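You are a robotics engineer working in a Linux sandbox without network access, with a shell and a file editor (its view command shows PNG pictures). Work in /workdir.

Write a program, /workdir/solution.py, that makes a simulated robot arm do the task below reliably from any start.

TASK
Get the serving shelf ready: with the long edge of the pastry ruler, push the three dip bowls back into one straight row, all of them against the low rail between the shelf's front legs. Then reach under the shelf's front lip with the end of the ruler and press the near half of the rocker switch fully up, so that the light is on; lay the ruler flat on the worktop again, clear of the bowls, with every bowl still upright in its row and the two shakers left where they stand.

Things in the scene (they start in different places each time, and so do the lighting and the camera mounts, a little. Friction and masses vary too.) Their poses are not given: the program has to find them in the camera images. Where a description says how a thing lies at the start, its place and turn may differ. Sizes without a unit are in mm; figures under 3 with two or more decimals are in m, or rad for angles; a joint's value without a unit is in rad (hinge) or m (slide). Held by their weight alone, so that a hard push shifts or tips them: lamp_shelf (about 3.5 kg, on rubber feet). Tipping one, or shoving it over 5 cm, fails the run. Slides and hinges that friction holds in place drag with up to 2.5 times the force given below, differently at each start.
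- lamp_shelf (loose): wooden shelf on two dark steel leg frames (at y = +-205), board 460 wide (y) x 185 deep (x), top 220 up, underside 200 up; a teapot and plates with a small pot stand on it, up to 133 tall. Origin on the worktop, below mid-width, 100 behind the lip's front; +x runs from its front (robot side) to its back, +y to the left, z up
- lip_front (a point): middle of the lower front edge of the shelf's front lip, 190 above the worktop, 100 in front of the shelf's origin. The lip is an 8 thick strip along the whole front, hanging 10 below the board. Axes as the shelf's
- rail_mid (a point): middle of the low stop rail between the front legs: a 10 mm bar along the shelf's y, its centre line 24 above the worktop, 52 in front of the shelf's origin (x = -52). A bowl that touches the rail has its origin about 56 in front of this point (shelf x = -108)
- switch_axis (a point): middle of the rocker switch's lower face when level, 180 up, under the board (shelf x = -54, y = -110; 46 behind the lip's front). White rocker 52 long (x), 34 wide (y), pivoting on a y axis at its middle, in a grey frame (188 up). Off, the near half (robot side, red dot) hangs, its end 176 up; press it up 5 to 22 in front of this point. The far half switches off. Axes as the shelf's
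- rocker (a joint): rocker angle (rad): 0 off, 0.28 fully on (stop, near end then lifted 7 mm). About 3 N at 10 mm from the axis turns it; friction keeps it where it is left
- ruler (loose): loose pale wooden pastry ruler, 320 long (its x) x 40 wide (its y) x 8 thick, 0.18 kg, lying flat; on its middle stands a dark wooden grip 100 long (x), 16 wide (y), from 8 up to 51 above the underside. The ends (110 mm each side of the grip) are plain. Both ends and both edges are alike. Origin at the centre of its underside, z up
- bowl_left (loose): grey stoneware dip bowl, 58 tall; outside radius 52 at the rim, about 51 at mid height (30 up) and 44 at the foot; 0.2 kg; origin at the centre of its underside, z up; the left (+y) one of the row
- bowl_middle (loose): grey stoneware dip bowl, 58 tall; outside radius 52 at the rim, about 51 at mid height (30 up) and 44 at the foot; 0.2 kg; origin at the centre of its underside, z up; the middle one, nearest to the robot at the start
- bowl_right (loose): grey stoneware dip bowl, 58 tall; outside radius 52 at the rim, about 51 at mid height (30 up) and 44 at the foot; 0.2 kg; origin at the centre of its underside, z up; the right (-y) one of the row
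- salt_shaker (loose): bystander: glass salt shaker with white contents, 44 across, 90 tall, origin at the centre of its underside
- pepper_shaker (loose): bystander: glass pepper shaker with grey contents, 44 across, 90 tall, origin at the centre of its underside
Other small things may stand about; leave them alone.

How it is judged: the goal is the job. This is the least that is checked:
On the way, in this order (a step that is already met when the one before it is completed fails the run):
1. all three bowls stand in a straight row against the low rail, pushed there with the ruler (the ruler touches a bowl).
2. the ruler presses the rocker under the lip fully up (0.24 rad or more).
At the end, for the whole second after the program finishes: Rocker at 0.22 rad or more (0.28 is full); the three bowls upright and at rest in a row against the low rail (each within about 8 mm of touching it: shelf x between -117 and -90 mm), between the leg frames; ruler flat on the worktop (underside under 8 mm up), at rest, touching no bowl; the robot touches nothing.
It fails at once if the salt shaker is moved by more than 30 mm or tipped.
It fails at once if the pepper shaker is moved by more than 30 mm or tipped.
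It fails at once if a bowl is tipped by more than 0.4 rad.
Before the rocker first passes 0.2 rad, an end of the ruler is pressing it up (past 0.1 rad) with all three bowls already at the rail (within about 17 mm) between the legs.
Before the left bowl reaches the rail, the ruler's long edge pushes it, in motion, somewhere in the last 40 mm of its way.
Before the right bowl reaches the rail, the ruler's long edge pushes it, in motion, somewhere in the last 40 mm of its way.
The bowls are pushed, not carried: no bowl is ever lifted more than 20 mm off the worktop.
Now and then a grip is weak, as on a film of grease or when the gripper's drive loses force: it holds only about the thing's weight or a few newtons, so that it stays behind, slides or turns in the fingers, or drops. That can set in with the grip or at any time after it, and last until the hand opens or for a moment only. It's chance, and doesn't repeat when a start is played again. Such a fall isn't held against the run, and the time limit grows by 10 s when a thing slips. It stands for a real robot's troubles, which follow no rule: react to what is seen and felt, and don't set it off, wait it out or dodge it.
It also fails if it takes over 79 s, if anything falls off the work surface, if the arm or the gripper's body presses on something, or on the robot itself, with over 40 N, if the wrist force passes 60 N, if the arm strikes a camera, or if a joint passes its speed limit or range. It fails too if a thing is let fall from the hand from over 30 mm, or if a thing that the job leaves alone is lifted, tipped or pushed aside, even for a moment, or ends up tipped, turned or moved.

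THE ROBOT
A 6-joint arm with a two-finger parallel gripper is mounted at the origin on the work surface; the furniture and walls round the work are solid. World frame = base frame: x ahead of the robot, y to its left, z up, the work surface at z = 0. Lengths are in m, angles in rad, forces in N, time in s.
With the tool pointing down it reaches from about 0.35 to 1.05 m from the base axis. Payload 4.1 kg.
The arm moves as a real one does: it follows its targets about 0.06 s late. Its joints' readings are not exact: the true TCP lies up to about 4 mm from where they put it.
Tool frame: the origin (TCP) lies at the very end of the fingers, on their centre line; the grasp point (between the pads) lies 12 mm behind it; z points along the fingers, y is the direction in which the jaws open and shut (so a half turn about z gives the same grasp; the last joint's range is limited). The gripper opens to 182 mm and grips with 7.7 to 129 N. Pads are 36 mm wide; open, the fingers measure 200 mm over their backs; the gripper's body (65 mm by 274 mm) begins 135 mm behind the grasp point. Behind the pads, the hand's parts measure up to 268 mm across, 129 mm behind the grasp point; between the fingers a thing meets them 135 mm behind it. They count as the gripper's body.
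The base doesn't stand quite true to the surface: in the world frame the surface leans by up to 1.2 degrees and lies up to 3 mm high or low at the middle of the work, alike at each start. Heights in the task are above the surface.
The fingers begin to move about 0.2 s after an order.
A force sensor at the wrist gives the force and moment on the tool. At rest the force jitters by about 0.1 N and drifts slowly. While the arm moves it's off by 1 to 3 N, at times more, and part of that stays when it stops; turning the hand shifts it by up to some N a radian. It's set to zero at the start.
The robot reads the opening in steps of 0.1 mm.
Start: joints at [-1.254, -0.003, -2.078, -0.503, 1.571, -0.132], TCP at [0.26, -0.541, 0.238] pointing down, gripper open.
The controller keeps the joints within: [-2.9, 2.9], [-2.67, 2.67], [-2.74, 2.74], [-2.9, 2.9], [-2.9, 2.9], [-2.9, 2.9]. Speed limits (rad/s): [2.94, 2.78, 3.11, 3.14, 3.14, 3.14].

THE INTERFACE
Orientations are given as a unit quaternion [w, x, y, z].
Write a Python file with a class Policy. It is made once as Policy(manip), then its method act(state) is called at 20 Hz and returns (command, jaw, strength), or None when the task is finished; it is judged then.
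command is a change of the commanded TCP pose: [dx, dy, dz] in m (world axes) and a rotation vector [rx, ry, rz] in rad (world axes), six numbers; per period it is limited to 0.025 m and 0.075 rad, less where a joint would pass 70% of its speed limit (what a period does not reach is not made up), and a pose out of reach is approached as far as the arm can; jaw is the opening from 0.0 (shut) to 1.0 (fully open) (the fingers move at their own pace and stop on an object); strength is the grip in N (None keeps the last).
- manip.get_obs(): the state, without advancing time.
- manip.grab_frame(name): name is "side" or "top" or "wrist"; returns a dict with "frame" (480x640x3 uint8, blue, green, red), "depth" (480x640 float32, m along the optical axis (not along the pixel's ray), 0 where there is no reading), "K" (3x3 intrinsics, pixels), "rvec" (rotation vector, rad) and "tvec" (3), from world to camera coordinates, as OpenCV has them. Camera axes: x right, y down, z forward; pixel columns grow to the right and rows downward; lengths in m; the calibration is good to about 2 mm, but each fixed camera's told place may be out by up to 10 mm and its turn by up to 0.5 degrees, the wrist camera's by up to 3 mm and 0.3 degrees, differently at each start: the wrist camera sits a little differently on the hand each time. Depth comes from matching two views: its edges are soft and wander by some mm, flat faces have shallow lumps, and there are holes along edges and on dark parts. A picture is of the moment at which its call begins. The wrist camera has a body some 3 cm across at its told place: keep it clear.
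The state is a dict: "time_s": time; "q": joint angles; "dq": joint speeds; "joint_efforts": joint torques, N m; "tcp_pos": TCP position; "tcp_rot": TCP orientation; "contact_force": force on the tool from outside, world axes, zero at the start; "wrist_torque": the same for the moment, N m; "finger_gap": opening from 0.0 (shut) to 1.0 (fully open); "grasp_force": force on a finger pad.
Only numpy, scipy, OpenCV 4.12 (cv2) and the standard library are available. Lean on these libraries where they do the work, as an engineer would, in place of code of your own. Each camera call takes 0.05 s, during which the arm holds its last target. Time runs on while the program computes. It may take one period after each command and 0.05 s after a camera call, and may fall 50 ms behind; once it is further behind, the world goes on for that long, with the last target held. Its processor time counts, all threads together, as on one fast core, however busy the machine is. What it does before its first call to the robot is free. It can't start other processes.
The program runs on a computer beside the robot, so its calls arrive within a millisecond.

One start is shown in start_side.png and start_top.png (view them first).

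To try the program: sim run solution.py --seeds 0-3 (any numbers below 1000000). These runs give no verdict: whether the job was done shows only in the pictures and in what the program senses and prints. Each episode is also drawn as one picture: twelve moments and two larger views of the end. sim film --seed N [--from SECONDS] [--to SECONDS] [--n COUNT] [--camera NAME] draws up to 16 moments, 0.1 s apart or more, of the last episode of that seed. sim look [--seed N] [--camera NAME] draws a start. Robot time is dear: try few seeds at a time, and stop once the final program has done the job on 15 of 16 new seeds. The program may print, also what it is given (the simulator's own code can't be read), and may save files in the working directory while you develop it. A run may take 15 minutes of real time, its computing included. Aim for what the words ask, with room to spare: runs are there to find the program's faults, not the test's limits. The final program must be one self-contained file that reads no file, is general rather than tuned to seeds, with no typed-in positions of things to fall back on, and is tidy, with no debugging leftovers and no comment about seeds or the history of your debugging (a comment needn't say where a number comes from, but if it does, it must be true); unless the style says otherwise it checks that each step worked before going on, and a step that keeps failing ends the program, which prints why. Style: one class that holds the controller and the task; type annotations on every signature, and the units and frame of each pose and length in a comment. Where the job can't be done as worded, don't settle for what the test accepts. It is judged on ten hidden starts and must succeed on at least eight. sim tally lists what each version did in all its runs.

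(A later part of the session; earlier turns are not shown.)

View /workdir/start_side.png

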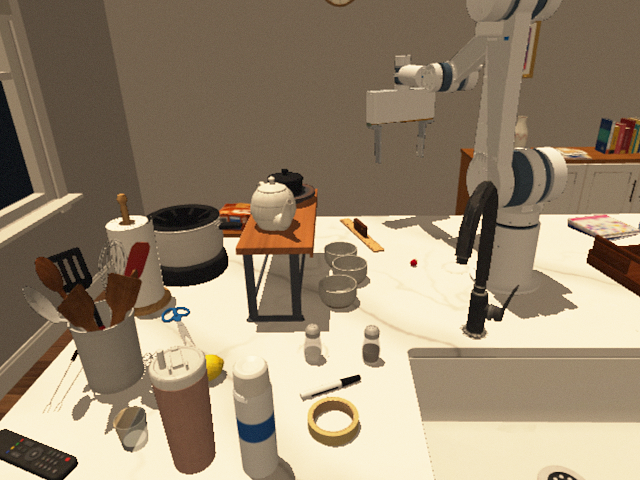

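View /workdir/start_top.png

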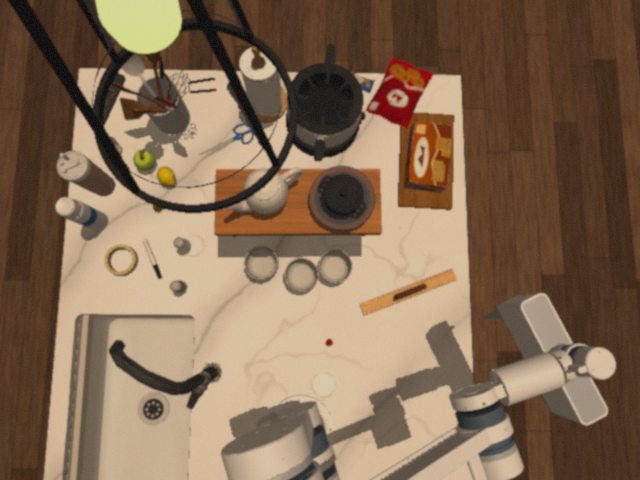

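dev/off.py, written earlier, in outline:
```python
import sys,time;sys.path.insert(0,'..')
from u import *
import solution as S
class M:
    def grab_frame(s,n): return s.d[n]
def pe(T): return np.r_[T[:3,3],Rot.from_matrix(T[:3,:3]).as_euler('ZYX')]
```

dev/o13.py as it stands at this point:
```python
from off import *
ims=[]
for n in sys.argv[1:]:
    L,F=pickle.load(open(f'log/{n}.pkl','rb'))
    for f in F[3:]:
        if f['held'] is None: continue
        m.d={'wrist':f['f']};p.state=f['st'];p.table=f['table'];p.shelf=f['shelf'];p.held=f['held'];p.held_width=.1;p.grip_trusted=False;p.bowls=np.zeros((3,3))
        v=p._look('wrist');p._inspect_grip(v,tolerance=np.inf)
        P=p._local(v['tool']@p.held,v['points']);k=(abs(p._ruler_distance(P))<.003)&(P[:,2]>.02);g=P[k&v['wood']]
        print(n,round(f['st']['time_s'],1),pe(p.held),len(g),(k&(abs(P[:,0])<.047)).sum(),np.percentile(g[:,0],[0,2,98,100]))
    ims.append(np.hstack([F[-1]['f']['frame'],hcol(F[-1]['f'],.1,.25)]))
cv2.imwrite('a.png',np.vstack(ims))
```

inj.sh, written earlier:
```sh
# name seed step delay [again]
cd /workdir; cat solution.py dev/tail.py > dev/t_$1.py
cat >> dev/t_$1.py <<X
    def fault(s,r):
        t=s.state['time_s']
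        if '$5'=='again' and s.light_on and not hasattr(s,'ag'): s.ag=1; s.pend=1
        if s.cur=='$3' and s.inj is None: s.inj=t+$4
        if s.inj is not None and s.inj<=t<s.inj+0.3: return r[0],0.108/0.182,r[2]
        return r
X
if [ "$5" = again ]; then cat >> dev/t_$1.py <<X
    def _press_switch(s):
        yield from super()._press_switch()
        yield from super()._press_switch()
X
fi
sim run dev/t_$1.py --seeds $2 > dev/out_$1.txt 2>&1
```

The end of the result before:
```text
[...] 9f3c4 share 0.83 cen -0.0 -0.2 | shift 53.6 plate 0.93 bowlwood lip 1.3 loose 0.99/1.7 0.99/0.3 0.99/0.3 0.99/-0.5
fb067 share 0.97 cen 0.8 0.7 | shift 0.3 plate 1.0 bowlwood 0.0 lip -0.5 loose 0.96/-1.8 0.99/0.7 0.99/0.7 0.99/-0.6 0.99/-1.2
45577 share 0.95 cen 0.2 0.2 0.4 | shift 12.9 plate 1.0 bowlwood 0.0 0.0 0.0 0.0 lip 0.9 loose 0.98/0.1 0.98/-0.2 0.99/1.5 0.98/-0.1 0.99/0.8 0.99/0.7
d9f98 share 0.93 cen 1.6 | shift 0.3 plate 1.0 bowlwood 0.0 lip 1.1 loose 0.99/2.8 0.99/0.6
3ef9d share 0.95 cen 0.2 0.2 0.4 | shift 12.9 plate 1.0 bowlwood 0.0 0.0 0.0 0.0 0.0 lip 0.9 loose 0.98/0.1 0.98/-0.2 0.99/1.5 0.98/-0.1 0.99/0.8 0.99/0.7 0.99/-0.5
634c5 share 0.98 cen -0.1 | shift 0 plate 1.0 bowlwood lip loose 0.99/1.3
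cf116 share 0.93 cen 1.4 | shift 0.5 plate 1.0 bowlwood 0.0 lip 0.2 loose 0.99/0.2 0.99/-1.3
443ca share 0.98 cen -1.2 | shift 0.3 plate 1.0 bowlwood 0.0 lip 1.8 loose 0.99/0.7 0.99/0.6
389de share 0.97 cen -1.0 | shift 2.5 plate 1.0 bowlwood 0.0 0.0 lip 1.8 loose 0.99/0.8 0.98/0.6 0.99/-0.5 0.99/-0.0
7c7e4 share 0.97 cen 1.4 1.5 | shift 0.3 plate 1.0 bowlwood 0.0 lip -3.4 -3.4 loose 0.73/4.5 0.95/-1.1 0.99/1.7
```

```bash
cd /workdir/dev; cat > o13.py <<'E'
from off import *
for n in ('37279','fb067','24ced'):
  L,F=pickle.load(open(f'log/{n}.pkl','rb'))
  for f in F[2:]:
    if f['name']!='wrist' or f['held'] is not None or f['step']!='_pick_ruler':continue
    m.d={'wrist':f['f']};p.state=f['st'];p.table=f['table'];p.shelf=f['shelf'];v=p._look('wrist')
    rough,pts=p._spot_ruler(v)
    print(n,round(f['st']['time_s'],1),'rough',pe(rough),len(pts))
    for roll in (0,S.SIDE_ROLL,-S.SIDE_ROLL):
        sunk=S.HALF_WIDTH-S.THICKNESS if roll else 0
        g=rough@p._pose(-sunk*S.UP,[0,0,roll]);r,s=p._fit_ruler(v,pts,g);print('   ',roll,round(s,2),pe(np.linalg.inv(rough)@r))
    if n=='37279' and abs(f['st']['time_s']-16.1)<.2:
        P=p._local(rough,v['points']);k=(abs(P[:,0])<.2)&(abs(P[:,1])<.09)&(v['points'][:,2]>.003)
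        img=np.full((900,1200,3),255,np.uint8)
        for q,w in zip(P[k],v['wood'][k]):
            c=(0,120,255) if w else (255,0,0)
            cv2.circle(img,(int(600+q[0]*2800),int(250-q[1]*2800)),1,c,-1)
            cv2.circle(img,(int(600+q[1]*5000),int(800-q[2]*5000)),1,c,-1)
        cv2.imwrite('a.png',np.hstack([img,cv2.resize(f['f']['frame'],(1200,900))]))
E
python3 o13.py
```

View /workdir/dev/a.png

```text
37279 5.7 rough [ 0.5362 -0.2946  0.0017  1.1868  0.002   0.    ] 4002
    0 0.98 [-0.0013  0.0019  0.0001  0.0277 -0.0001 -0.0044]
    1.84 0.0 [-0.0013 -0.0005  0.0161  0.0279 -0.0001  3.1406]
    -1.84 0.7 [ 0.0027  0.003   0.0038  0.0246  0.0339 -0.0101]
37279 16.1 rough [ 0.4683 -0.3324  0.0277  2.234   0.0523  0.    ] 2757
    0 0.0 [-0.001   0.0025 -0.0067  0.0399 -0.0517  1.2935]
    1.84 0.59 [ 0.0119  0.0179  0.004   0.0387 -0.0477  2.4999]
    -1.84 0.53 [ 0.0014 -0.0083  0.0129  0.0336 -0.0378 -1.8346]
37279 17.5 rough [ 0.4652 -0.3293  0.0336  2.3038  0.0019  0.    ] 807
    0 0.0 [-0.0045  0.0172 -0.0011 -0.0262 -0.0021  2.555 ]
    1.84 0.71 [-0.0044  0.018  -0.0006 -0.0412  0.0154  2.4633]
    -1.84 0.98 [-0.0056 -0.0063 -0.0099 -0.0258 -0.0013 -1.8221]
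37279 18.9 rough [ 0.4675 -0.332   0.0322  2.234   0.0102  0.    ] 2914
    0 0.0 [-0.0002  0.0022 -0.011   0.0398 -0.0094  1.2986]
    1.84 0.0 [ 0.0018  0.0023 -0.011   0.0398 -0.0094  1.2987]
    -1.84 0.98 [ 0.0018 -0.0055 -0.0087  0.04   -0.0086 -1.8385]
37279 29.3 rough [ 0.464  -0.326   0.0022  1.6755  0.0037  0.    ] 3932
    0 0.98 [-0.0019  0.0016  0.0001 -0.0101 -0.0003 -0.0008]
    1.84 0.17 [-0.0015  0.0033  0.0081 -0.0083 -0.0002 -0.0051]
    -1.84 0.98 [-0.0019  0.0018  0.0001 -0.0086 -0.0003 -0.003 ]
fb067 5.3 rough [ 0.366  -0.2656  0.0016  2.3736  0.0031  0.    ] 4254
    0 0.96 [ 0.0016  0.0011  0.0001 -0.0234  0.      0.0051]
    1.84 0.96 [ 0.0016  0.0011  0.0001 -0.0234  0.      0.0051]
    -1.84 0.0 [ 0.0032 -0.0005  0.0122 -0.0263  0.0006 -2.8384]
fb067 18.7 rough [ 0.4708 -0.3278  0.0324  2.7925  0.0013  0.    ] 2900
    0 0.0 [-0.0043 -0.001  -0.0117  0.0195  0.0005 -1.2773]
    1.84 0.99 [-0.0039  0.0068 -0.0093  0.0193  0.0005  1.8465]
    -1.84 0.0 [-0.0037 -0.018   0.0016  0.019  -0.0007 -2.7305]
fb067 29.7 rough [ 0.4635 -0.2941  0.0015  1.6057  0.0024  0.    ] 4084
    0 0.99 [-0.0005  0.0018  0.     -0.016  -0.0002 -0.0008]
    1.84 0.99 [-0.0005  0.0018  0.     -0.016  -0.0002 -0.0008]
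    -1.84 0.0 [-0.003  -0.007   0.0284 -0.0097 -0.0004 -1.6405]
fb067 37.4 rough [ 0.4636 -0.2934  0.0014  1.6057  0.0025  0.    ] 4173
    0 0.99 [ 0.0006  0.0012  0.0001 -0.0151 -0.0001  0.0016]
    1.84 0.99 [ 0.0006  0.0012  0.0001 -0.0151 -0.0001  0.0016]
    -1.84 0.0 [-0.0042 -0.0069  0.0285 -0.0159 -0.0002 -1.6374]
24ced 5.3 rough [ 0.3663 -0.2658  0.0016  2.3736  0.0033  0.    ] 4277
    0 0.97 [ 0.0022  0.0013  0.0001 -0.024   0.      0.0019]
    1.84 0.0 [ 0.0017 -0.      0.0161 -0.0282  0.     -3.1341]
    -1.84 0.0 [ 0.0019 -0.0074  0.0285 -0.0257 -0.0006 -1.6464]
24ced 18.8 rough [ 0.4706 -0.3283  0.0323  2.7925  0.0008  0.    ] 2892
    0 0.0 [-0.0025 -0.0032 -0.0037  0.0268 -0.0017 -0.8727]
    1.84 1.0 [-0.0027  0.007  -0.0091  0.0198 -0.0001  1.8471]
    -1.84 0.0 [ 0.0014 -0.0177  0.0017  0.0202  0.0003 -2.7352]
24ced 23.8 rough [ 0.472  -0.3274  0.0322  2.7925  0.0014  0.    ] 2680
    0 0.0 [ 0.0001 -0.0001 -0.0118  0.0175  0.0002 -1.2804]
    1.84 1.0 [-0.0003  0.008  -0.0094  0.0169 -0.      1.8457]
    -1.84 0.72 [ 0.0031 -0.0159 -0.0016  0.0161  0.0013 -2.5233]
24ced 28.8 rough [ 0.4712 -0.3274  0.0322  2.7925  0.0026  0.    ] 2751
    0 0.0 [ 0.0001 -0.0052 -0.0026  0.018   0.0009 -1.1008]
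    1.84 1.0 [-0.0022  0.0077 -0.0094  0.0176 -0.0004  1.8463]
    -1.84 0.0 [-0.0002 -0.0175  0.0015  0.0177  0.0002 -2.7342]
24ced 33.8 rough [ 0.472  -0.3279  0.0323  2.7925  0.0021  0.    ] 2719
    0 0.0 [ 0.0022  0.0029 -0.0074  0.0501  0.0259 -0.8054]
    1.84 0.99 [-0.001   0.0076 -0.0095  0.0197 -0.0013  1.8447]
    -1.84 0.0 [ 0.0035 -0.0164 -0.0016  0.0187  0.0001 -2.5282]
```

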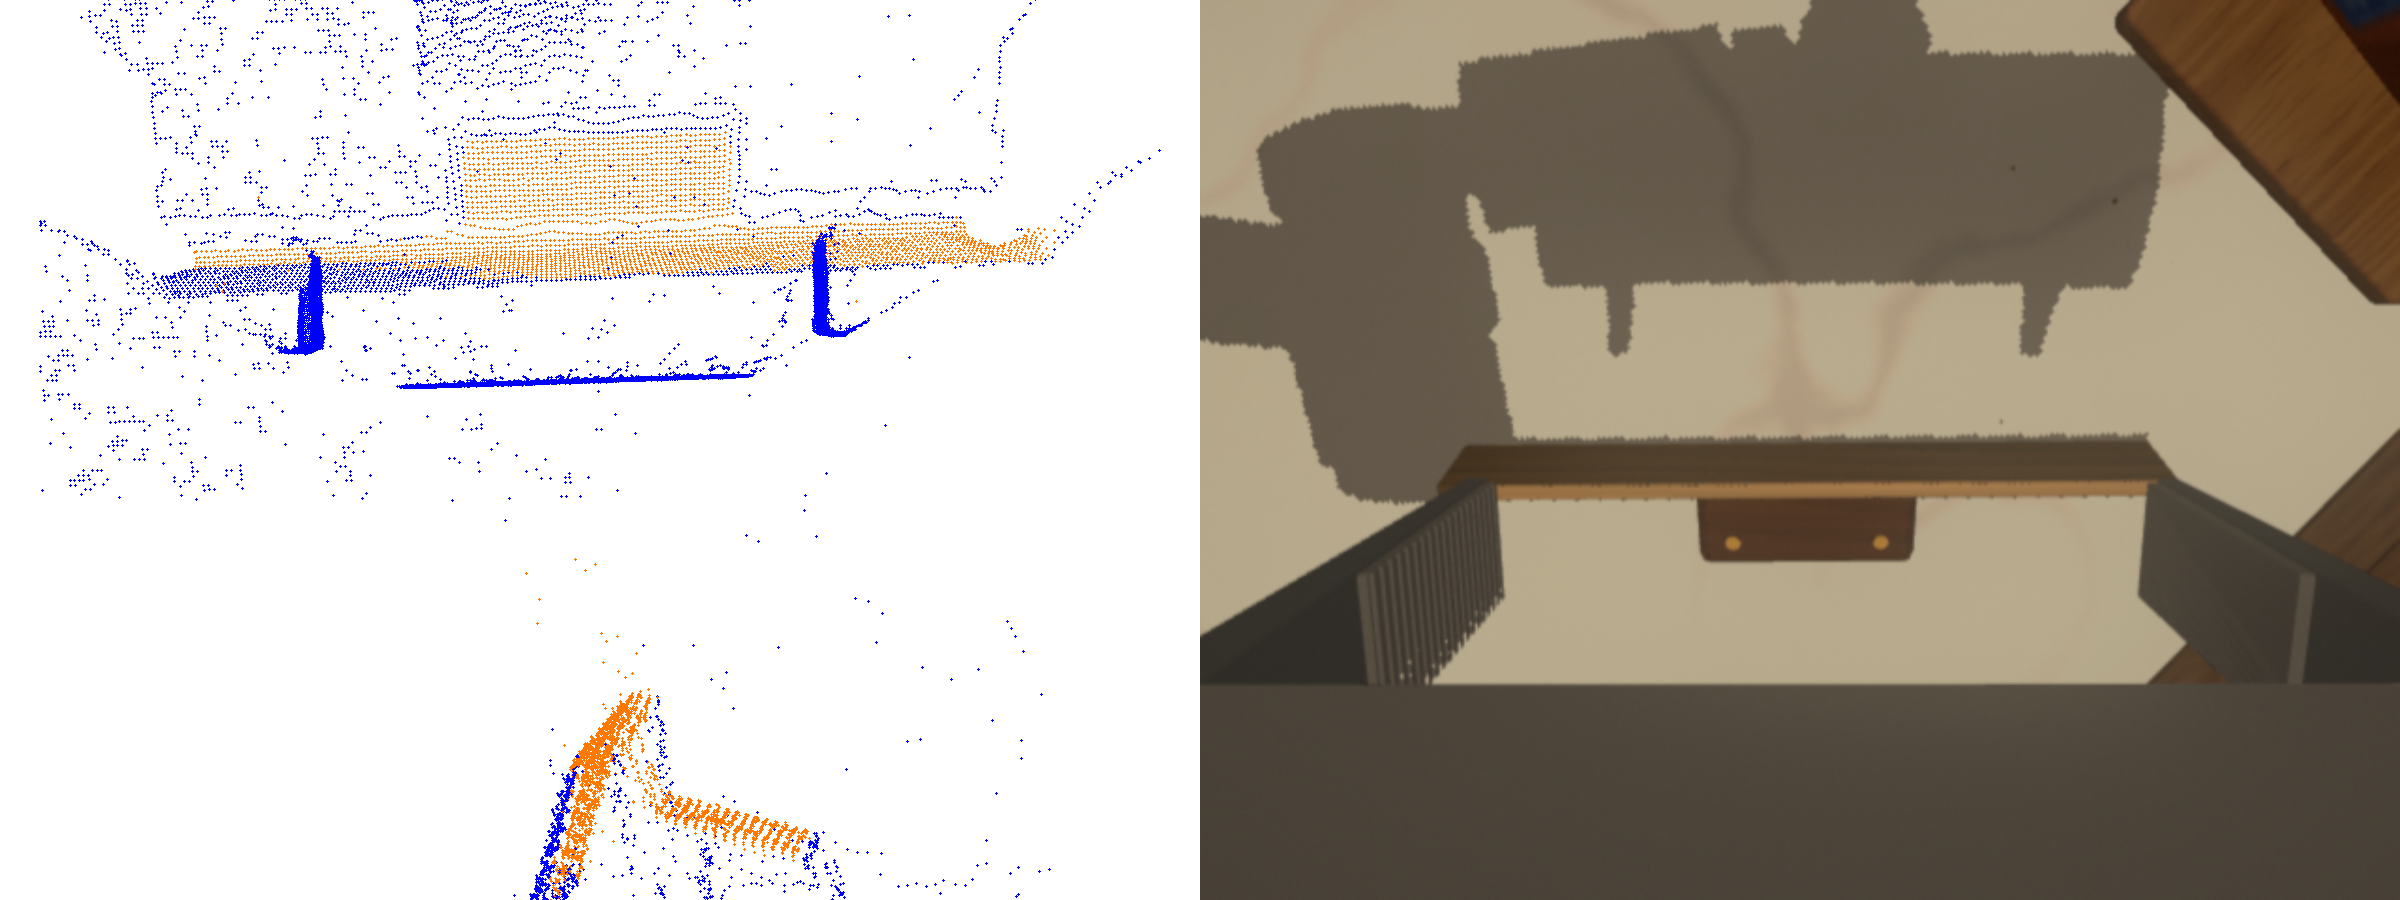

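```bash
cd /workdir; sim run solution.py --seeds 100,103 2>&1 | tail -40
```

```text
seed 100: ran (38.33 s, 0.08 s of it while the program computed)
  peaks (forces smoothed over 0.04 s; joint_speed as a share of its limit): {'wrist_N': 13.32, 'joint_speed': 0.44}
  printed:
     19.6 s  bowls in a row, the farthest 1.7 mm from the rail
     28.4 s  rocker pressed to its stop, 183.4 mm up
     37.0 s  done: bowls in a row, switch pressed on, ruler laid down
seed 103: ran (35.6 s, 0.1 s of it while the program computed)
  peaks (forces smoothed over 0.04 s; joint_speed as a share of its limit): {'wrist_N': 13.33, 'joint_speed': 0.44}
  printed:
     17.3 s  bowls in a row, the farthest 1.4 mm from the rail
     25.8 s  rocker pressed to its stop, 183.0 mm up
     34.2 s  done: bowls in a row, switch pressed on, ruler laid down
seed 100 drawn, picture: /workdir/pics/film_74_100.png
seed 103 drawn, picture: /workdir/pics/film_74_103.png
2 run
```

```bash
cd /workdir; awk 'length>100' solution.py; python3 -m pyflakes solution.py 2>&1 | head; grep -n -i "seed\|debug\|open(\|pickle" solution.py; cat dev/inj.sh; bash dev/inj.sh a 4 _press_switch 5; cat dev/out_a.txt
```

View /workdir/pics/film_74_100.png

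```text
# name seed step delay [again]
cd /workdir; cat solution.py dev/tail.py > dev/t_$1.py
cat >> dev/t_$1.py <<X
    def fault(s,r):
        t=s.state['time_s']
        if '$5'=='again' and s.light_on and not hasattr(s,'ag'): s.ag=1; s.pend=1
        if s.cur=='$3' and s.inj is None: s.inj=t+$4
        if s.inj is not None and s.inj<=t<s.inj+0.3: return r[0],0.108/0.182,r[2]
        return r
X
if [ "$5" = again ]; then cat >> dev/t_$1.py <<X
    def _press_switch(s):
        yield from super()._press_switch()
        yield from super()._press_switch()
X
fi
sim run dev/t_$1.py --seeds $2 > dev/out_$1.txt 2>&1
seed 4: ran (67.78 s, 0.18 s of it while the program computed)
  peaks (forces smoothed over 0.04 s; joint_speed as a share of its limit): {'wrist_N': 12.42, 'joint_speed': 0.52}
  printed:
    0.0 _survey 
    2.9 _pick_ruler ('shelf', array([ 0.7748,  0.0075, -0.0949]), 'bowls', array([-0.153,  0.117, -0.16 , -0.114, -0.197,  0.001]), 'ruler', array([ 0.5545, -0.4047,  2.9321]))
       draw out 0.058
    10.3 _push_bowls [ 0.0005  0.0009  0.0163 -1.5724 -0.0014 -3.1385]
       sweep room 0.018 y 0.002 0.002
       creep True mm 6.1 0.0 -1.2 -1.5 -0.2 1.2 0.8 0.9 0.4 0.5 0.2 0.1 0.3 0.4 0.3 1.4 3.3 5.3
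     20.2 s  bowls in a row, the farthest 1.6 mm from the rail
    20.2 _press_switch [-0.1096 -0.1104 -0.1088  0.1158 -0.1088 -0.0005]
       lip shift -0.002
       tip [-0.0719 -0.1107  0.1781] wh -0.0006
     27.0 s  press switch: the grip lost its force
    27.0 _lay_ruler_down [ 0.0005  0.0009  0.0163 -1.5728 -0.0015 -3.1367]
     27.1 s  lay ruler down: the ruler dropped
    27.1 _look_at_bowls 
    29.9 _pick_ruler ('shelf', array([ 0.7748,  0.0075, -0.0949]), 'bowls', array([-0.109,  0.116, -0.109, -0.   , -0.11 , -0.111]), 'ruler', array([ 0.4811, -0.0733, -0.0954]))
     36.2 s  pick ruler: the ruler lay awkwardly and has to be laid down anew
    36.2 _lay_ruler_down [ 0.0068 -0.0003  0.0156 -0.      0.2277  3.1399]
       creep True mm 5.7 0.0 -0.5 0.0 -0.1 -0.1 0.2 0.2 0.0 -0.0 0.2 -0.2 -0.0 0.1 2.5
    41.8 _look_at_bowls 
    44.8 _pick_ruler ('shelf', array([ 0.7748,  0.0075, -0.0949]), 'bowls', array([-0.11 , -0.111, -0.109,  0.116, -0.109, -0.   ]), 'ruler', array([ 0.5048, -0.0879,  1.4768]))
    49.3 _press_switch [-0.1103 -0.1109 -0.1088  0.1161 -0.1091 -0.0004]
       lip shift -0.0021
       creep True mm 8.9 -0.2 -0.0 0.0 -0.0 -0.2 -0.2 0.1 0.1 -0.1 -0.3 0.7 2.1 2.7 2.8 3.7 4.4 4.5 4.7 4.6 4.7 4.6 4.9 4.4 5.6 8.9 10.4
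       tip [-0.0723 -0.1103  0.1829] wh -0.0005
     57.9 s  rocker pressed to its stop, 182.9 mm up
    57.9 _lay_ruler_down [ 0.0009  0.0006  0.0164 -1.5678 -0.001   3.1397]
       creep True mm 6.1 0.0 0.4 1.1 1.0 0.5 1.0 0.4 0.9 1.0 0.8 0.7 0.8 0.8 0.8 4.6
    63.3 _look_at_bowls 
    65.3 _check_ruler 
     66.4 s  done: bowls in a row, switch pressed on, ruler laid down
    /workdir/dev/log/0fb4b.pkl min q3 -2.551 max q6 2.18
    bowls [-0.1089  0.116  -0.1091 -0.     -0.1104 -0.111 ] ruler [-0.2797 -0.0989 -0.0009  1.5759  0.     -0.001 ]
seed 4 drawn, picture: /workdir/pics/film_75_4.png
1 run
```

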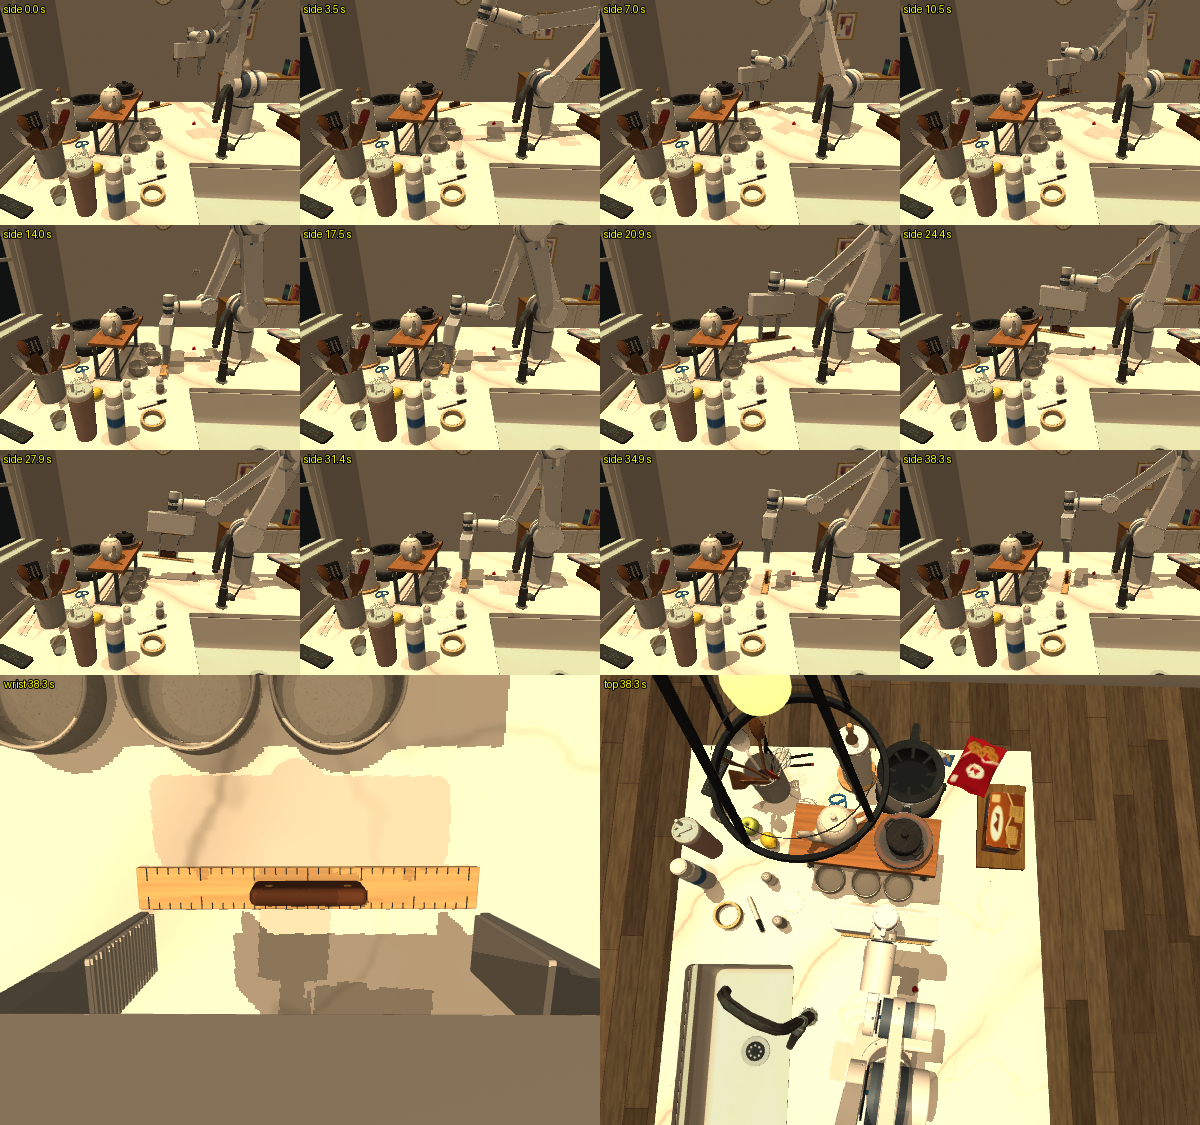

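```bash
cd /workdir; md5sum solution.py; sim run solution.py --seeds 200-207 2>&1 | grep -v "drawn"
```

```text
1c37fa8bdf836e7651e7f0c5d06f10dc  solution.py
seed 200: ran (36.46 s, 0.11 s of it while the program computed)
  peaks (forces smoothed over 0.04 s; joint_speed as a share of its limit): {'wrist_N': 12.91, 'joint_speed': 0.4}
  printed:
     18.2 s  bowls in a row, the farthest 1.5 mm from the rail
     26.7 s  rocker pressed to its stop, 183.1 mm up
     35.1 s  done: bowls in a row, switch pressed on, ruler laid down
seed 201: ran (37.5 s, 0.1 s of it while the program computed)
  peaks (forces smoothed over 0.04 s; joint_speed as a share of its limit): {'wrist_N': 12.59, 'joint_speed': 0.41}
  printed:
     19.4 s  bowls in a row, the farthest 1.4 mm from the rail
     27.9 s  rocker pressed to its stop, 183.4 mm up
     36.1 s  done: bowls in a row, switch pressed on, ruler laid down
seed 202: ran (38.38 s, 0.08 s of it while the program computed)
  peaks (forces smoothed over 0.04 s; joint_speed as a share of its limit): {'wrist_N': 13.76, 'joint_speed': 0.48}
  printed:
     18.8 s  bowls in a row, the farthest 1.9 mm from the rail
     27.5 s  rocker pressed to its stop, 183.2 mm up
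     37.0 s  done: bowls in a row, switch pressed on, ruler laid down
seed 203: ran (35.55 s, 0.1 s of it while the program computed)
  peaks (forces smoothed over 0.04 s; joint_speed as a share of its limit): {'wrist_N': 12.92, 'joint_speed': 0.4}
  printed:
     17.4 s  bowls in a row, the farthest 2.5 mm from the rail
     25.8 s  rocker pressed to its stop, 183.1 mm up
     34.2 s  done: bowls in a row, switch pressed on, ruler laid down
seed 204: ran (49.69 s, 0.09 s of it while the program computed)
  peaks (forces smoothed over 0.04 s; joint_speed as a share of its limit): {'wrist_N': 13.3, 'joint_speed': 0.48}
  printed:
     12.0 s  pick ruler: the grip lost its force
     31.1 s  bowls in a row, the farthest 1.1 mm from the rail
     40.7 s  rocker pressed to its stop, 183.3 mm up
     48.3 s  done: bowls in a row, switch pressed on, ruler laid down
seed 205: ran (41.23 s, 0.12 s of it while the program computed)
  peaks (forces smoothed over 0.04 s; joint_speed as a share of its limit): {'wrist_N': 12.5, 'joint_speed': 0.48}
  printed:
     21.8 s  bowls in a row, the farthest 0.6 mm from the rail
     30.2 s  rocker pressed to its stop, 182.9 mm up
     39.9 s  done: bowls in a row, switch pressed on, ruler laid down
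seed 206: ran (49.67 s, 0.12 s of it while the program computed)
  peaks (forces smoothed over 0.04 s; joint_speed as a share of its limit): {'wrist_N': 12.7, 'joint_speed': 0.48}
  printed:
     11.9 s  pick ruler: the grip lost its force
     31.2 s  bowls in a row, the farthest 1.8 mm from the rail
     39.7 s  rocker pressed to its stop, 183.1 mm up
     48.3 s  done: bowls in a row, switch pressed on, ruler laid down
seed 207: ran (45.3 s, 0.1 s of it while the program computed)
  peaks (forces smoothed over 0.04 s; joint_speed as a share of its limit): {'wrist_N': 12.98, 'joint_speed': 0.43}
  printed:
     12.2 s  pick ruler: the grip lost its force
     26.8 s  bowls in a row, the farthest 1.4 mm from the rail
     35.0 s  rocker pressed to its stop, 182.4 mm up
     44.0 s  done: bowls in a row, switch pressed on, ruler laid down
8 run
```

```bash
cd /workdir; sim run solution.py --seeds 208-215 2>&1; ls pics | grep "_20[0-7]"
```

```text
seed 208: ran (36.43 s, 0.12 s of it while the program computed)
  peaks (forces smoothed over 0.04 s; joint_speed as a share of its limit): {'wrist_N': 12.77, 'joint_speed': 0.46}
  printed:
     17.9 s  bowls in a row, the farthest 1.7 mm from the rail
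     26.4 s  rocker pressed to its stop, 182.7 mm up
     35.1 s  done: bowls in a row, switch pressed on, ruler laid down
seed 209: ran (37.39 s, 0.09 s of it while the program computed)
  peaks (forces smoothed over 0.04 s; joint_speed as a share of its limit): {'wrist_N': 13.13, 'joint_speed': 0.68}
  printed:
     20.9 s  bowls in a row, the farthest 1.0 mm from the rail
     29.4 s  rocker pressed to its stop, 182.5 mm up
     36.0 s  done: bowls in a row, switch pressed on, ruler laid down
seed 210: ran (36.53 s, 0.12 s of it while the program computed)
  peaks (forces smoothed over 0.04 s; joint_speed as a share of its limit): {'wrist_N': 13.37, 'joint_speed': 0.49}
  printed:
     18.7 s  bowls in a row, the farthest 2.3 mm from the rail
     27.4 s  rocker pressed to its stop, 182.7 mm up
     35.2 s  done: bowls in a row, switch pressed on, ruler laid down
seed 211: ran (38.35 s, 0.1 s of it while the program computed)
  peaks (forces smoothed over 0.04 s; joint_speed as a share of its limit): {'wrist_N': 13.89, 'joint_speed': 0.43}
  printed:
     19.9 s  bowls in a row, the farthest 1.0 mm from the rail
     28.4 s  rocker pressed to its stop, 183.1 mm up
     37.0 s  done: bowls in a row, switch pressed on, ruler laid down
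seed 212: ran (36.39 s, 0.09 s of it while the program computed)
  peaks (forces smoothed over 0.04 s; joint_speed as a share of its limit): {'wrist_N': 13.83, 'joint_speed': 0.4}
  printed:
     17.6 s  bowls in a row, the farthest 0.7 mm from the rail
     26.4 s  rocker pressed to its stop, 183.7 mm up
     35.0 s  done: bowls in a row, switch pressed on, ruler laid down
seed 213: ran (37.88 s, 0.07 s of it while the program computed)
  peaks (forces smoothed over 0.04 s; joint_speed as a share of its limit): {'wrist_N': 12.53, 'joint_speed': 0.41}
  printed:
     19.6 s  bowls in a row, the farthest 2.0 mm from the rail
     27.9 s  rocker pressed to its stop, 182.6 mm up
     36.5 s  done: bowls in a row, switch pressed on, ruler laid down
seed 214: ran (38.28 s, 0.07 s of it while the program computed)
  peaks (forces smoothed over 0.04 s; joint_speed as a share of its limit): {'wrist_N': 12.61, 'joint_speed': 0.47}
  printed:
     18.8 s  bowls in a row, the farthest 0.7 mm from the rail
     27.3 s  rocker pressed to its stop, 183.6 mm up
     36.9 s  done: bowls in a row, switch pressed on, ruler laid down
seed 215: ran (36.33 s, 0.13 s of it while the program computed)
  peaks (forces smoothed over 0.04 s; joint_speed as a share of its limit): {'wrist_N': 12.8, 'joint_speed': 0.5}
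  printed:
     18.1 s  bowls in a row, the farthest 1.0 mm from the rail
     26.6 s  rocker pressed to its stop, 183.4 mm up
     35.0 s  done: bowls in a row, switch pressed on, ruler laid down
seed 208 drawn, picture: /workdir/pics/film_91_208.png
seed 209 drawn, picture: /workdir/pics/film_91_209.png
seed 210 drawn, picture: /workdir/pics/film_91_210.png
seed 211 drawn, picture: /workdir/pics/film_91_211.png
seed 212 drawn, picture: /workdir/pics/film_91_212.png
seed 213 drawn, picture: /workdir/pics/film_91_213.png
seed 214 drawn, picture: /workdir/pics/film_91_214.png
seed 215 drawn, picture: /workdir/pics/film_91_215.png
8 run
film_83_200.png
film_83_201.png
film_83_202.png
film_83_203.png
film_83_204.png
film_83_205.png
film_83_206.png
film_83_207.png
```

```bash
cd /workdir; sim film --seed 200 --n 2 --camera top; python3 -c "
import cv2,glob
for f in sorted(glob.glob('pics/*200*')): print(f,cv2.imread(f).shape)"; sim tally | tail -8
```

```bash
cd /workdir; python3 - <<'E'
import cv2,glob,numpy as np
t=[]
for s in range(200,216):
    f=[x for x in glob.glob(f'pics/film_*_{s}.png') if x.split('_')[1] in('83','91')][0]
    im=cv2.imread(f)[675:,600:][60:400,60:480].copy();cv2.putText(im,str(s),(5,25),0,.9,(0,0,255),2);t.append(im)
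cv2.imwrite('dev/a.png',np.vstack([np.hstack(t[i:i+4]) for i in range(0,16,4)]))
E
```

View /workdir/dev/a.png

```text
picture: /workdir/pics/part_3_200.png
pics/film_83_200.png (1125, 1200, 3)
pics/part_3_200.png (450, 1200, 3)
version 17, dev/t.py: 1 runs, on seeds 3; peak wrist force 5 N, highest fall 1 mm, largest shift of a thing to be left alone 0 mm
version 18, dev/t.py: 1 runs, on seeds 8; peak wrist force 13 N, highest fall 0 mm, largest shift of a thing to be left alone 0 mm
version 19, dev/t.py: 1 runs, on seeds 3; peak wrist force 14 N, highest fall 2 mm, largest shift of a thing to be left alone 0 mm
version 20, dev/t.py: 1 runs, on seeds 14; peak wrist force 13 N, highest fall 2 mm, largest shift of a thing to be left alone 0 mm
version 21, solution.py: 8 runs, on seeds 100-107; peak wrist force 14 N, highest fall 0 mm, largest shift of a thing to be left alone 0 mm
version 22, dev/t.py: 2 runs, on seeds 100,103; peak wrist force 13 N, highest fall 0 mm, largest shift of a thing to be left alone 0 mm
version 23, solution.py as it stands: 18 runs, on seeds 100,103,200-215; peak wrist force 14 N, highest fall 0 mm, largest shift of a thing to be left alone 0 mm
version 24, dev/t_a.py: 1 runs, on seeds 4; peak wrist force 12 N, highest fall 73 mm, largest shift of a thing to be left alone 0 mm
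```

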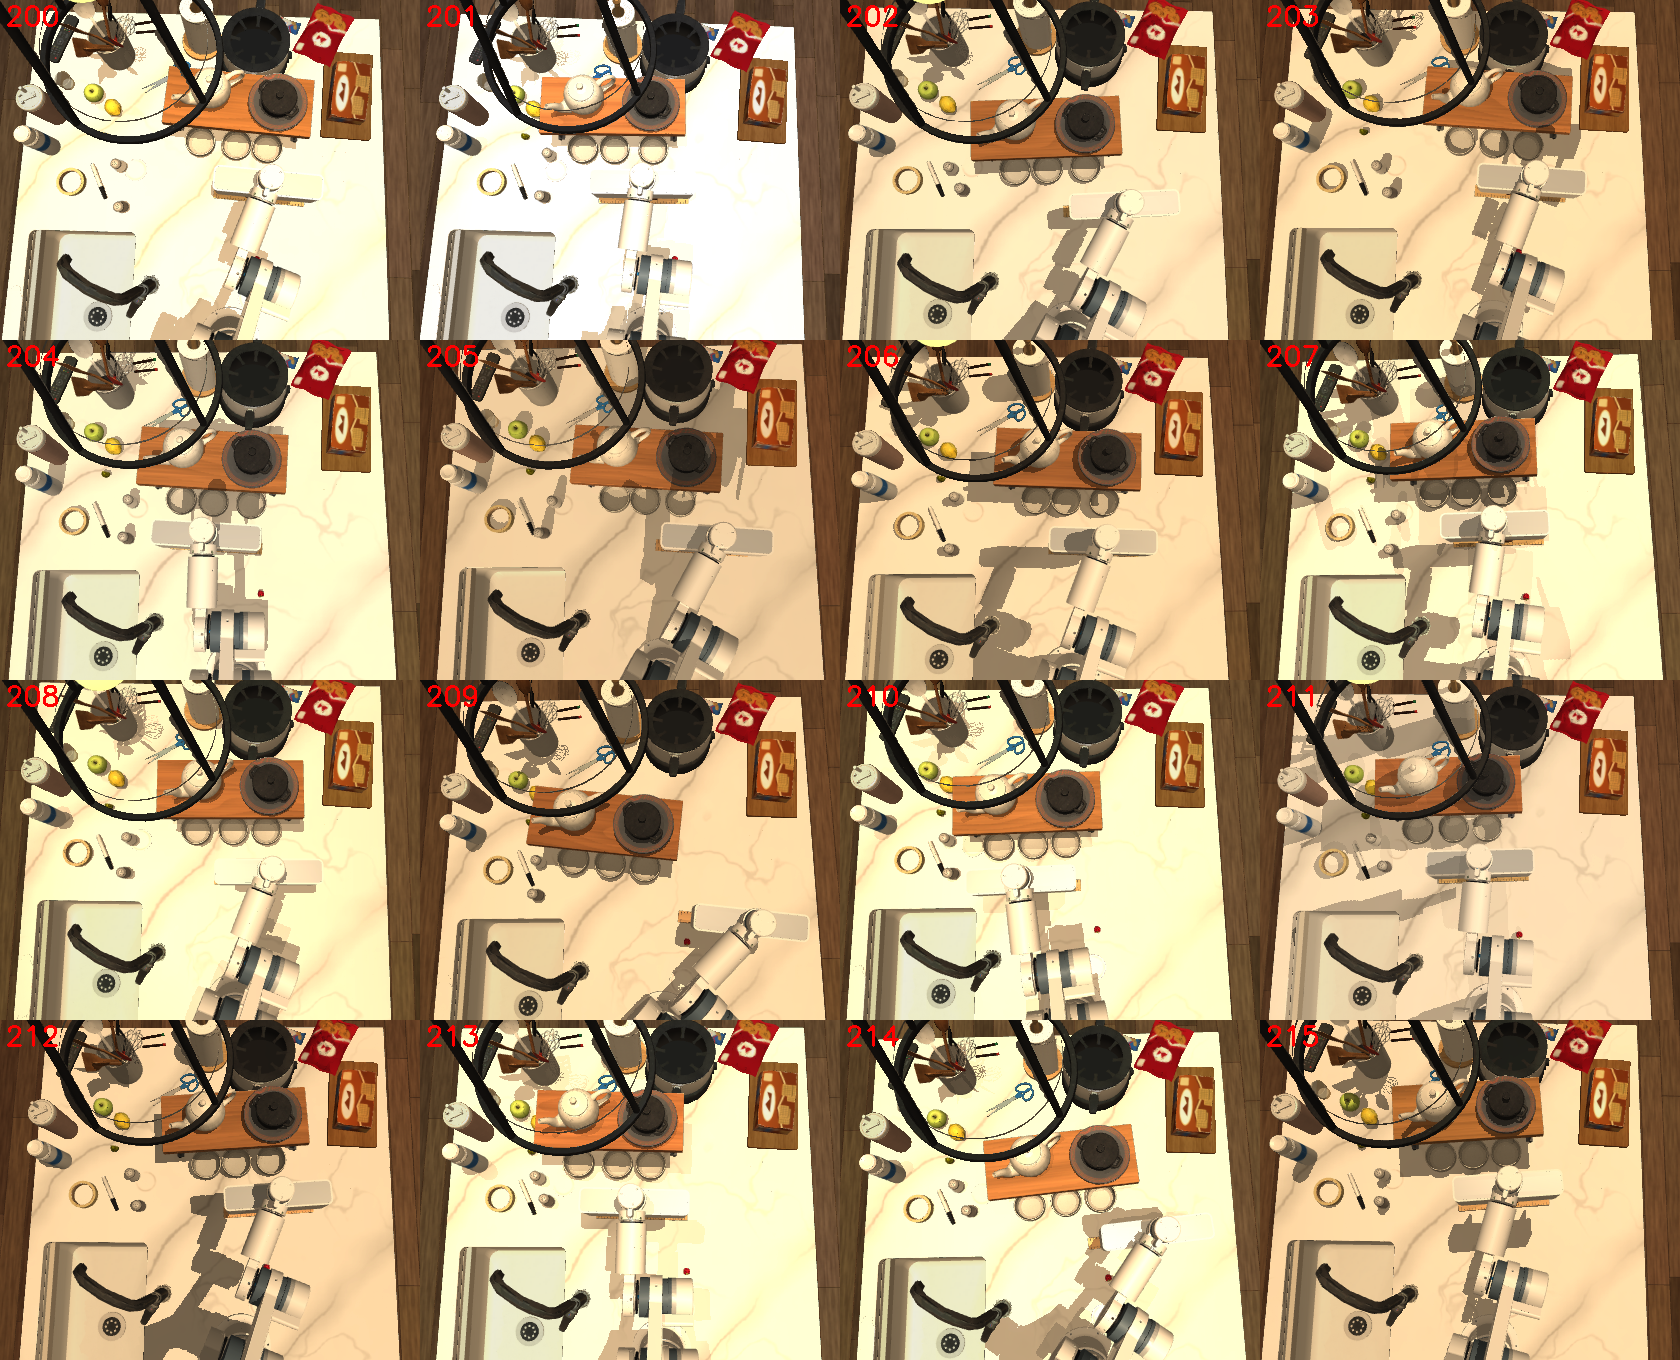

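```bash
cd /workdir; python3 - <<'E'
import cv2,glob,numpy as np
t=[]
for s in range(200,216):
    f=[x for x in glob.glob(f'pics/film_*_{s}.png') if x.split('_')[1] in('83','91')][0]
    im=cv2.resize(cv2.imread(f)[675:,:600],(400,300));cv2.putText(im,str(s),(5,285),0,.9,(0,0,255),2);t.append(im)
cv2.imwrite('dev/a.png',np.vstack([np.hstack(t[i:i+4]) for i in range(0,16,4)]))
E
sim tally; md5sum solution.py
```

View /workdir/dev/a.png

```text
versions 1-12: 21 runs
version 13, dev/t_a.py: 1 runs, on seeds 9; peak wrist force 13 N, highest fall 52 mm, largest shift of a thing to be left alone 0 mm
version 14, dev/t_b.py: 1 runs, on seeds 10; peak wrist force 13 N, highest fall 96 mm, largest shift of a thing to be left alone 0 mm
version 15, dev/grab.py: 32 runs, on seeds 8-39; peak wrist force 0 N, highest fall 0 mm, largest shift of a thing to be left alone 0 mm
version 16, dev/t.py: 3 runs, on seeds 8,18,25; peak wrist force 14 N, highest fall 0 mm, largest shift of a thing to be left alone 0 mm
version 17, dev/t.py: 1 runs, on seeds 3; peak wrist force 5 N, highest fall 1 mm, largest shift of a thing to be left alone 0 mm
version 18, dev/t.py: 1 runs, on seeds 8; peak wrist force 13 N, highest fall 0 mm, largest shift of a thing to be left alone 0 mm
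version 19, dev/t.py: 1 runs, on seeds 3; peak wrist force 14 N, highest fall 2 mm, largest shift of a thing to be left alone 0 mm
version 20, dev/t.py: 1 runs, on seeds 14; peak wrist force 13 N, highest fall 2 mm, largest shift of a thing to be left alone 0 mm
version 21, solution.py: 8 runs, on seeds 100-107; peak wrist force 14 N, highest fall 0 mm, largest shift of a thing to be left alone 0 mm
version 22, dev/t.py: 2 runs, on seeds 100,103; peak wrist force 13 N, highest fall 0 mm, largest shift of a thing to be left alone 0 mm
version 23, solution.py as it stands: 18 runs, on seeds 100,103,200-215; peak wrist force 14 N, highest fall 0 mm, largest shift of a thing to be left alone 0 mm
version 24, dev/t_a.py: 1 runs, on seeds 4; peak wrist force 12 N, highest fall 73 mm, largest shift of a thing to be left alone 0 mm
1c37fa8bdf836e7651e7f0c5d06f10dc  solution.py
```

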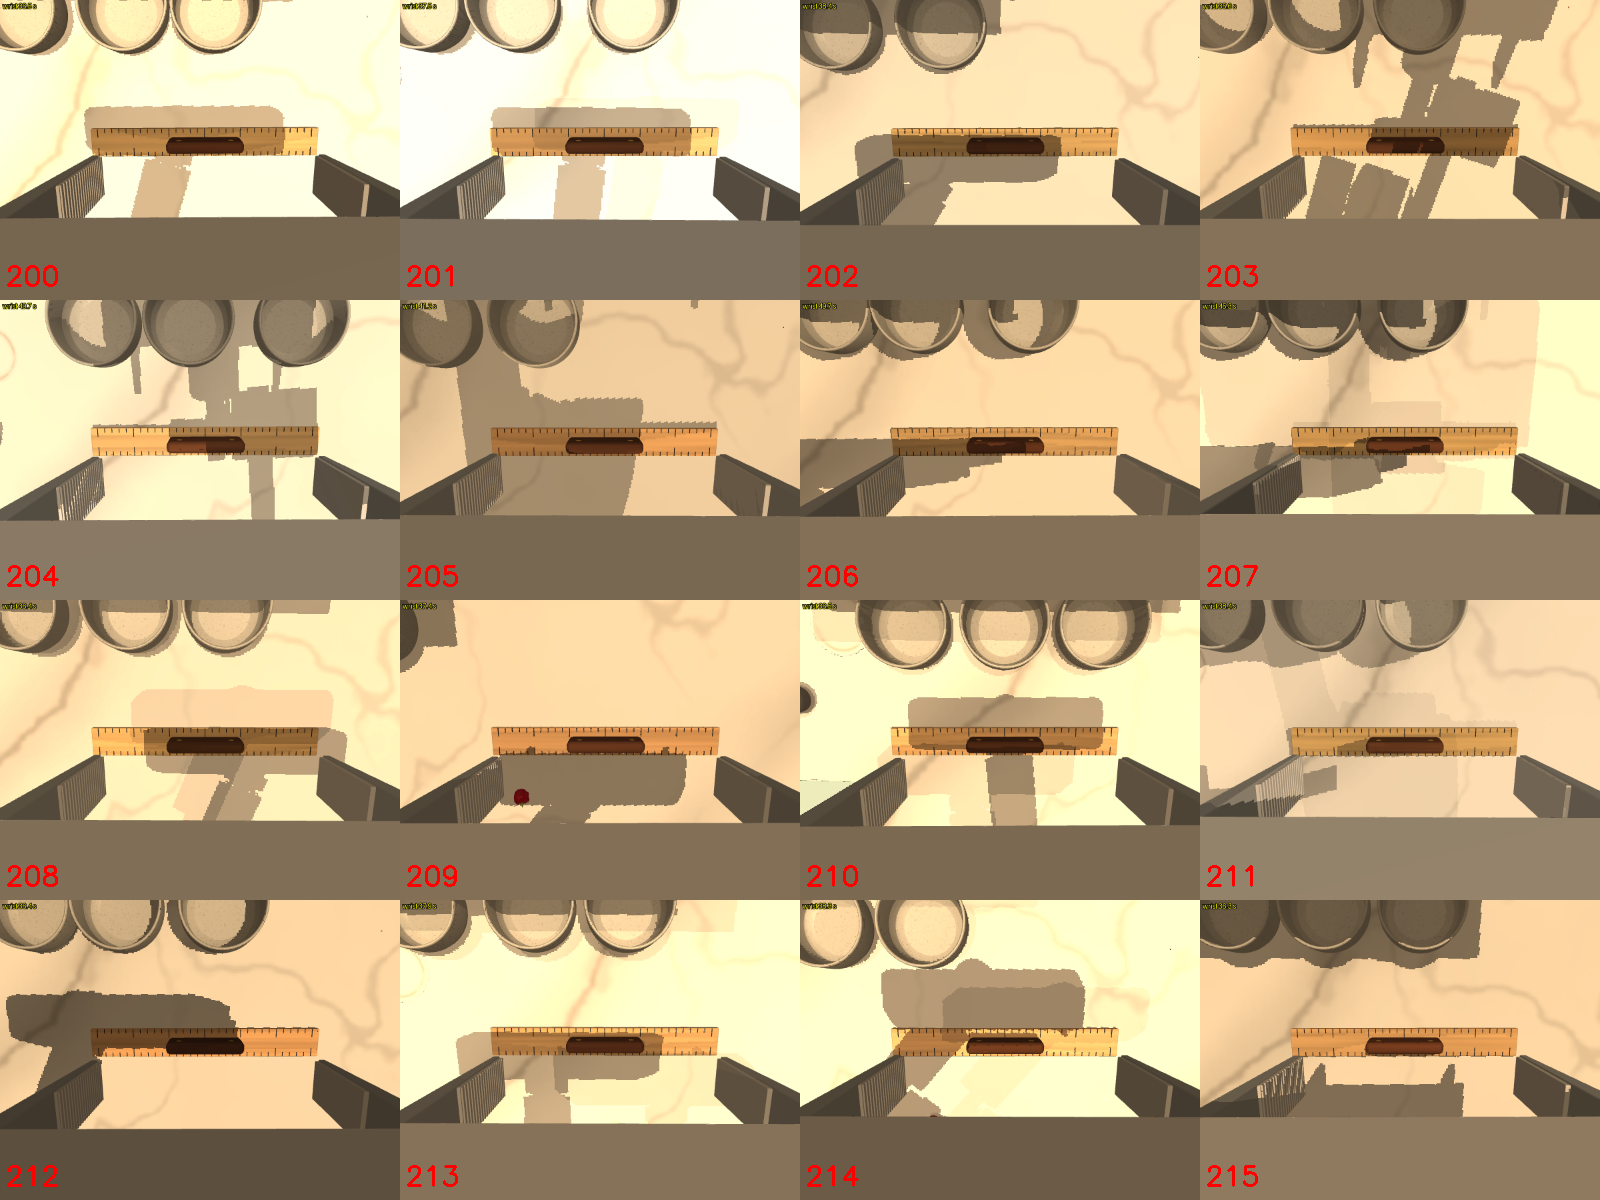

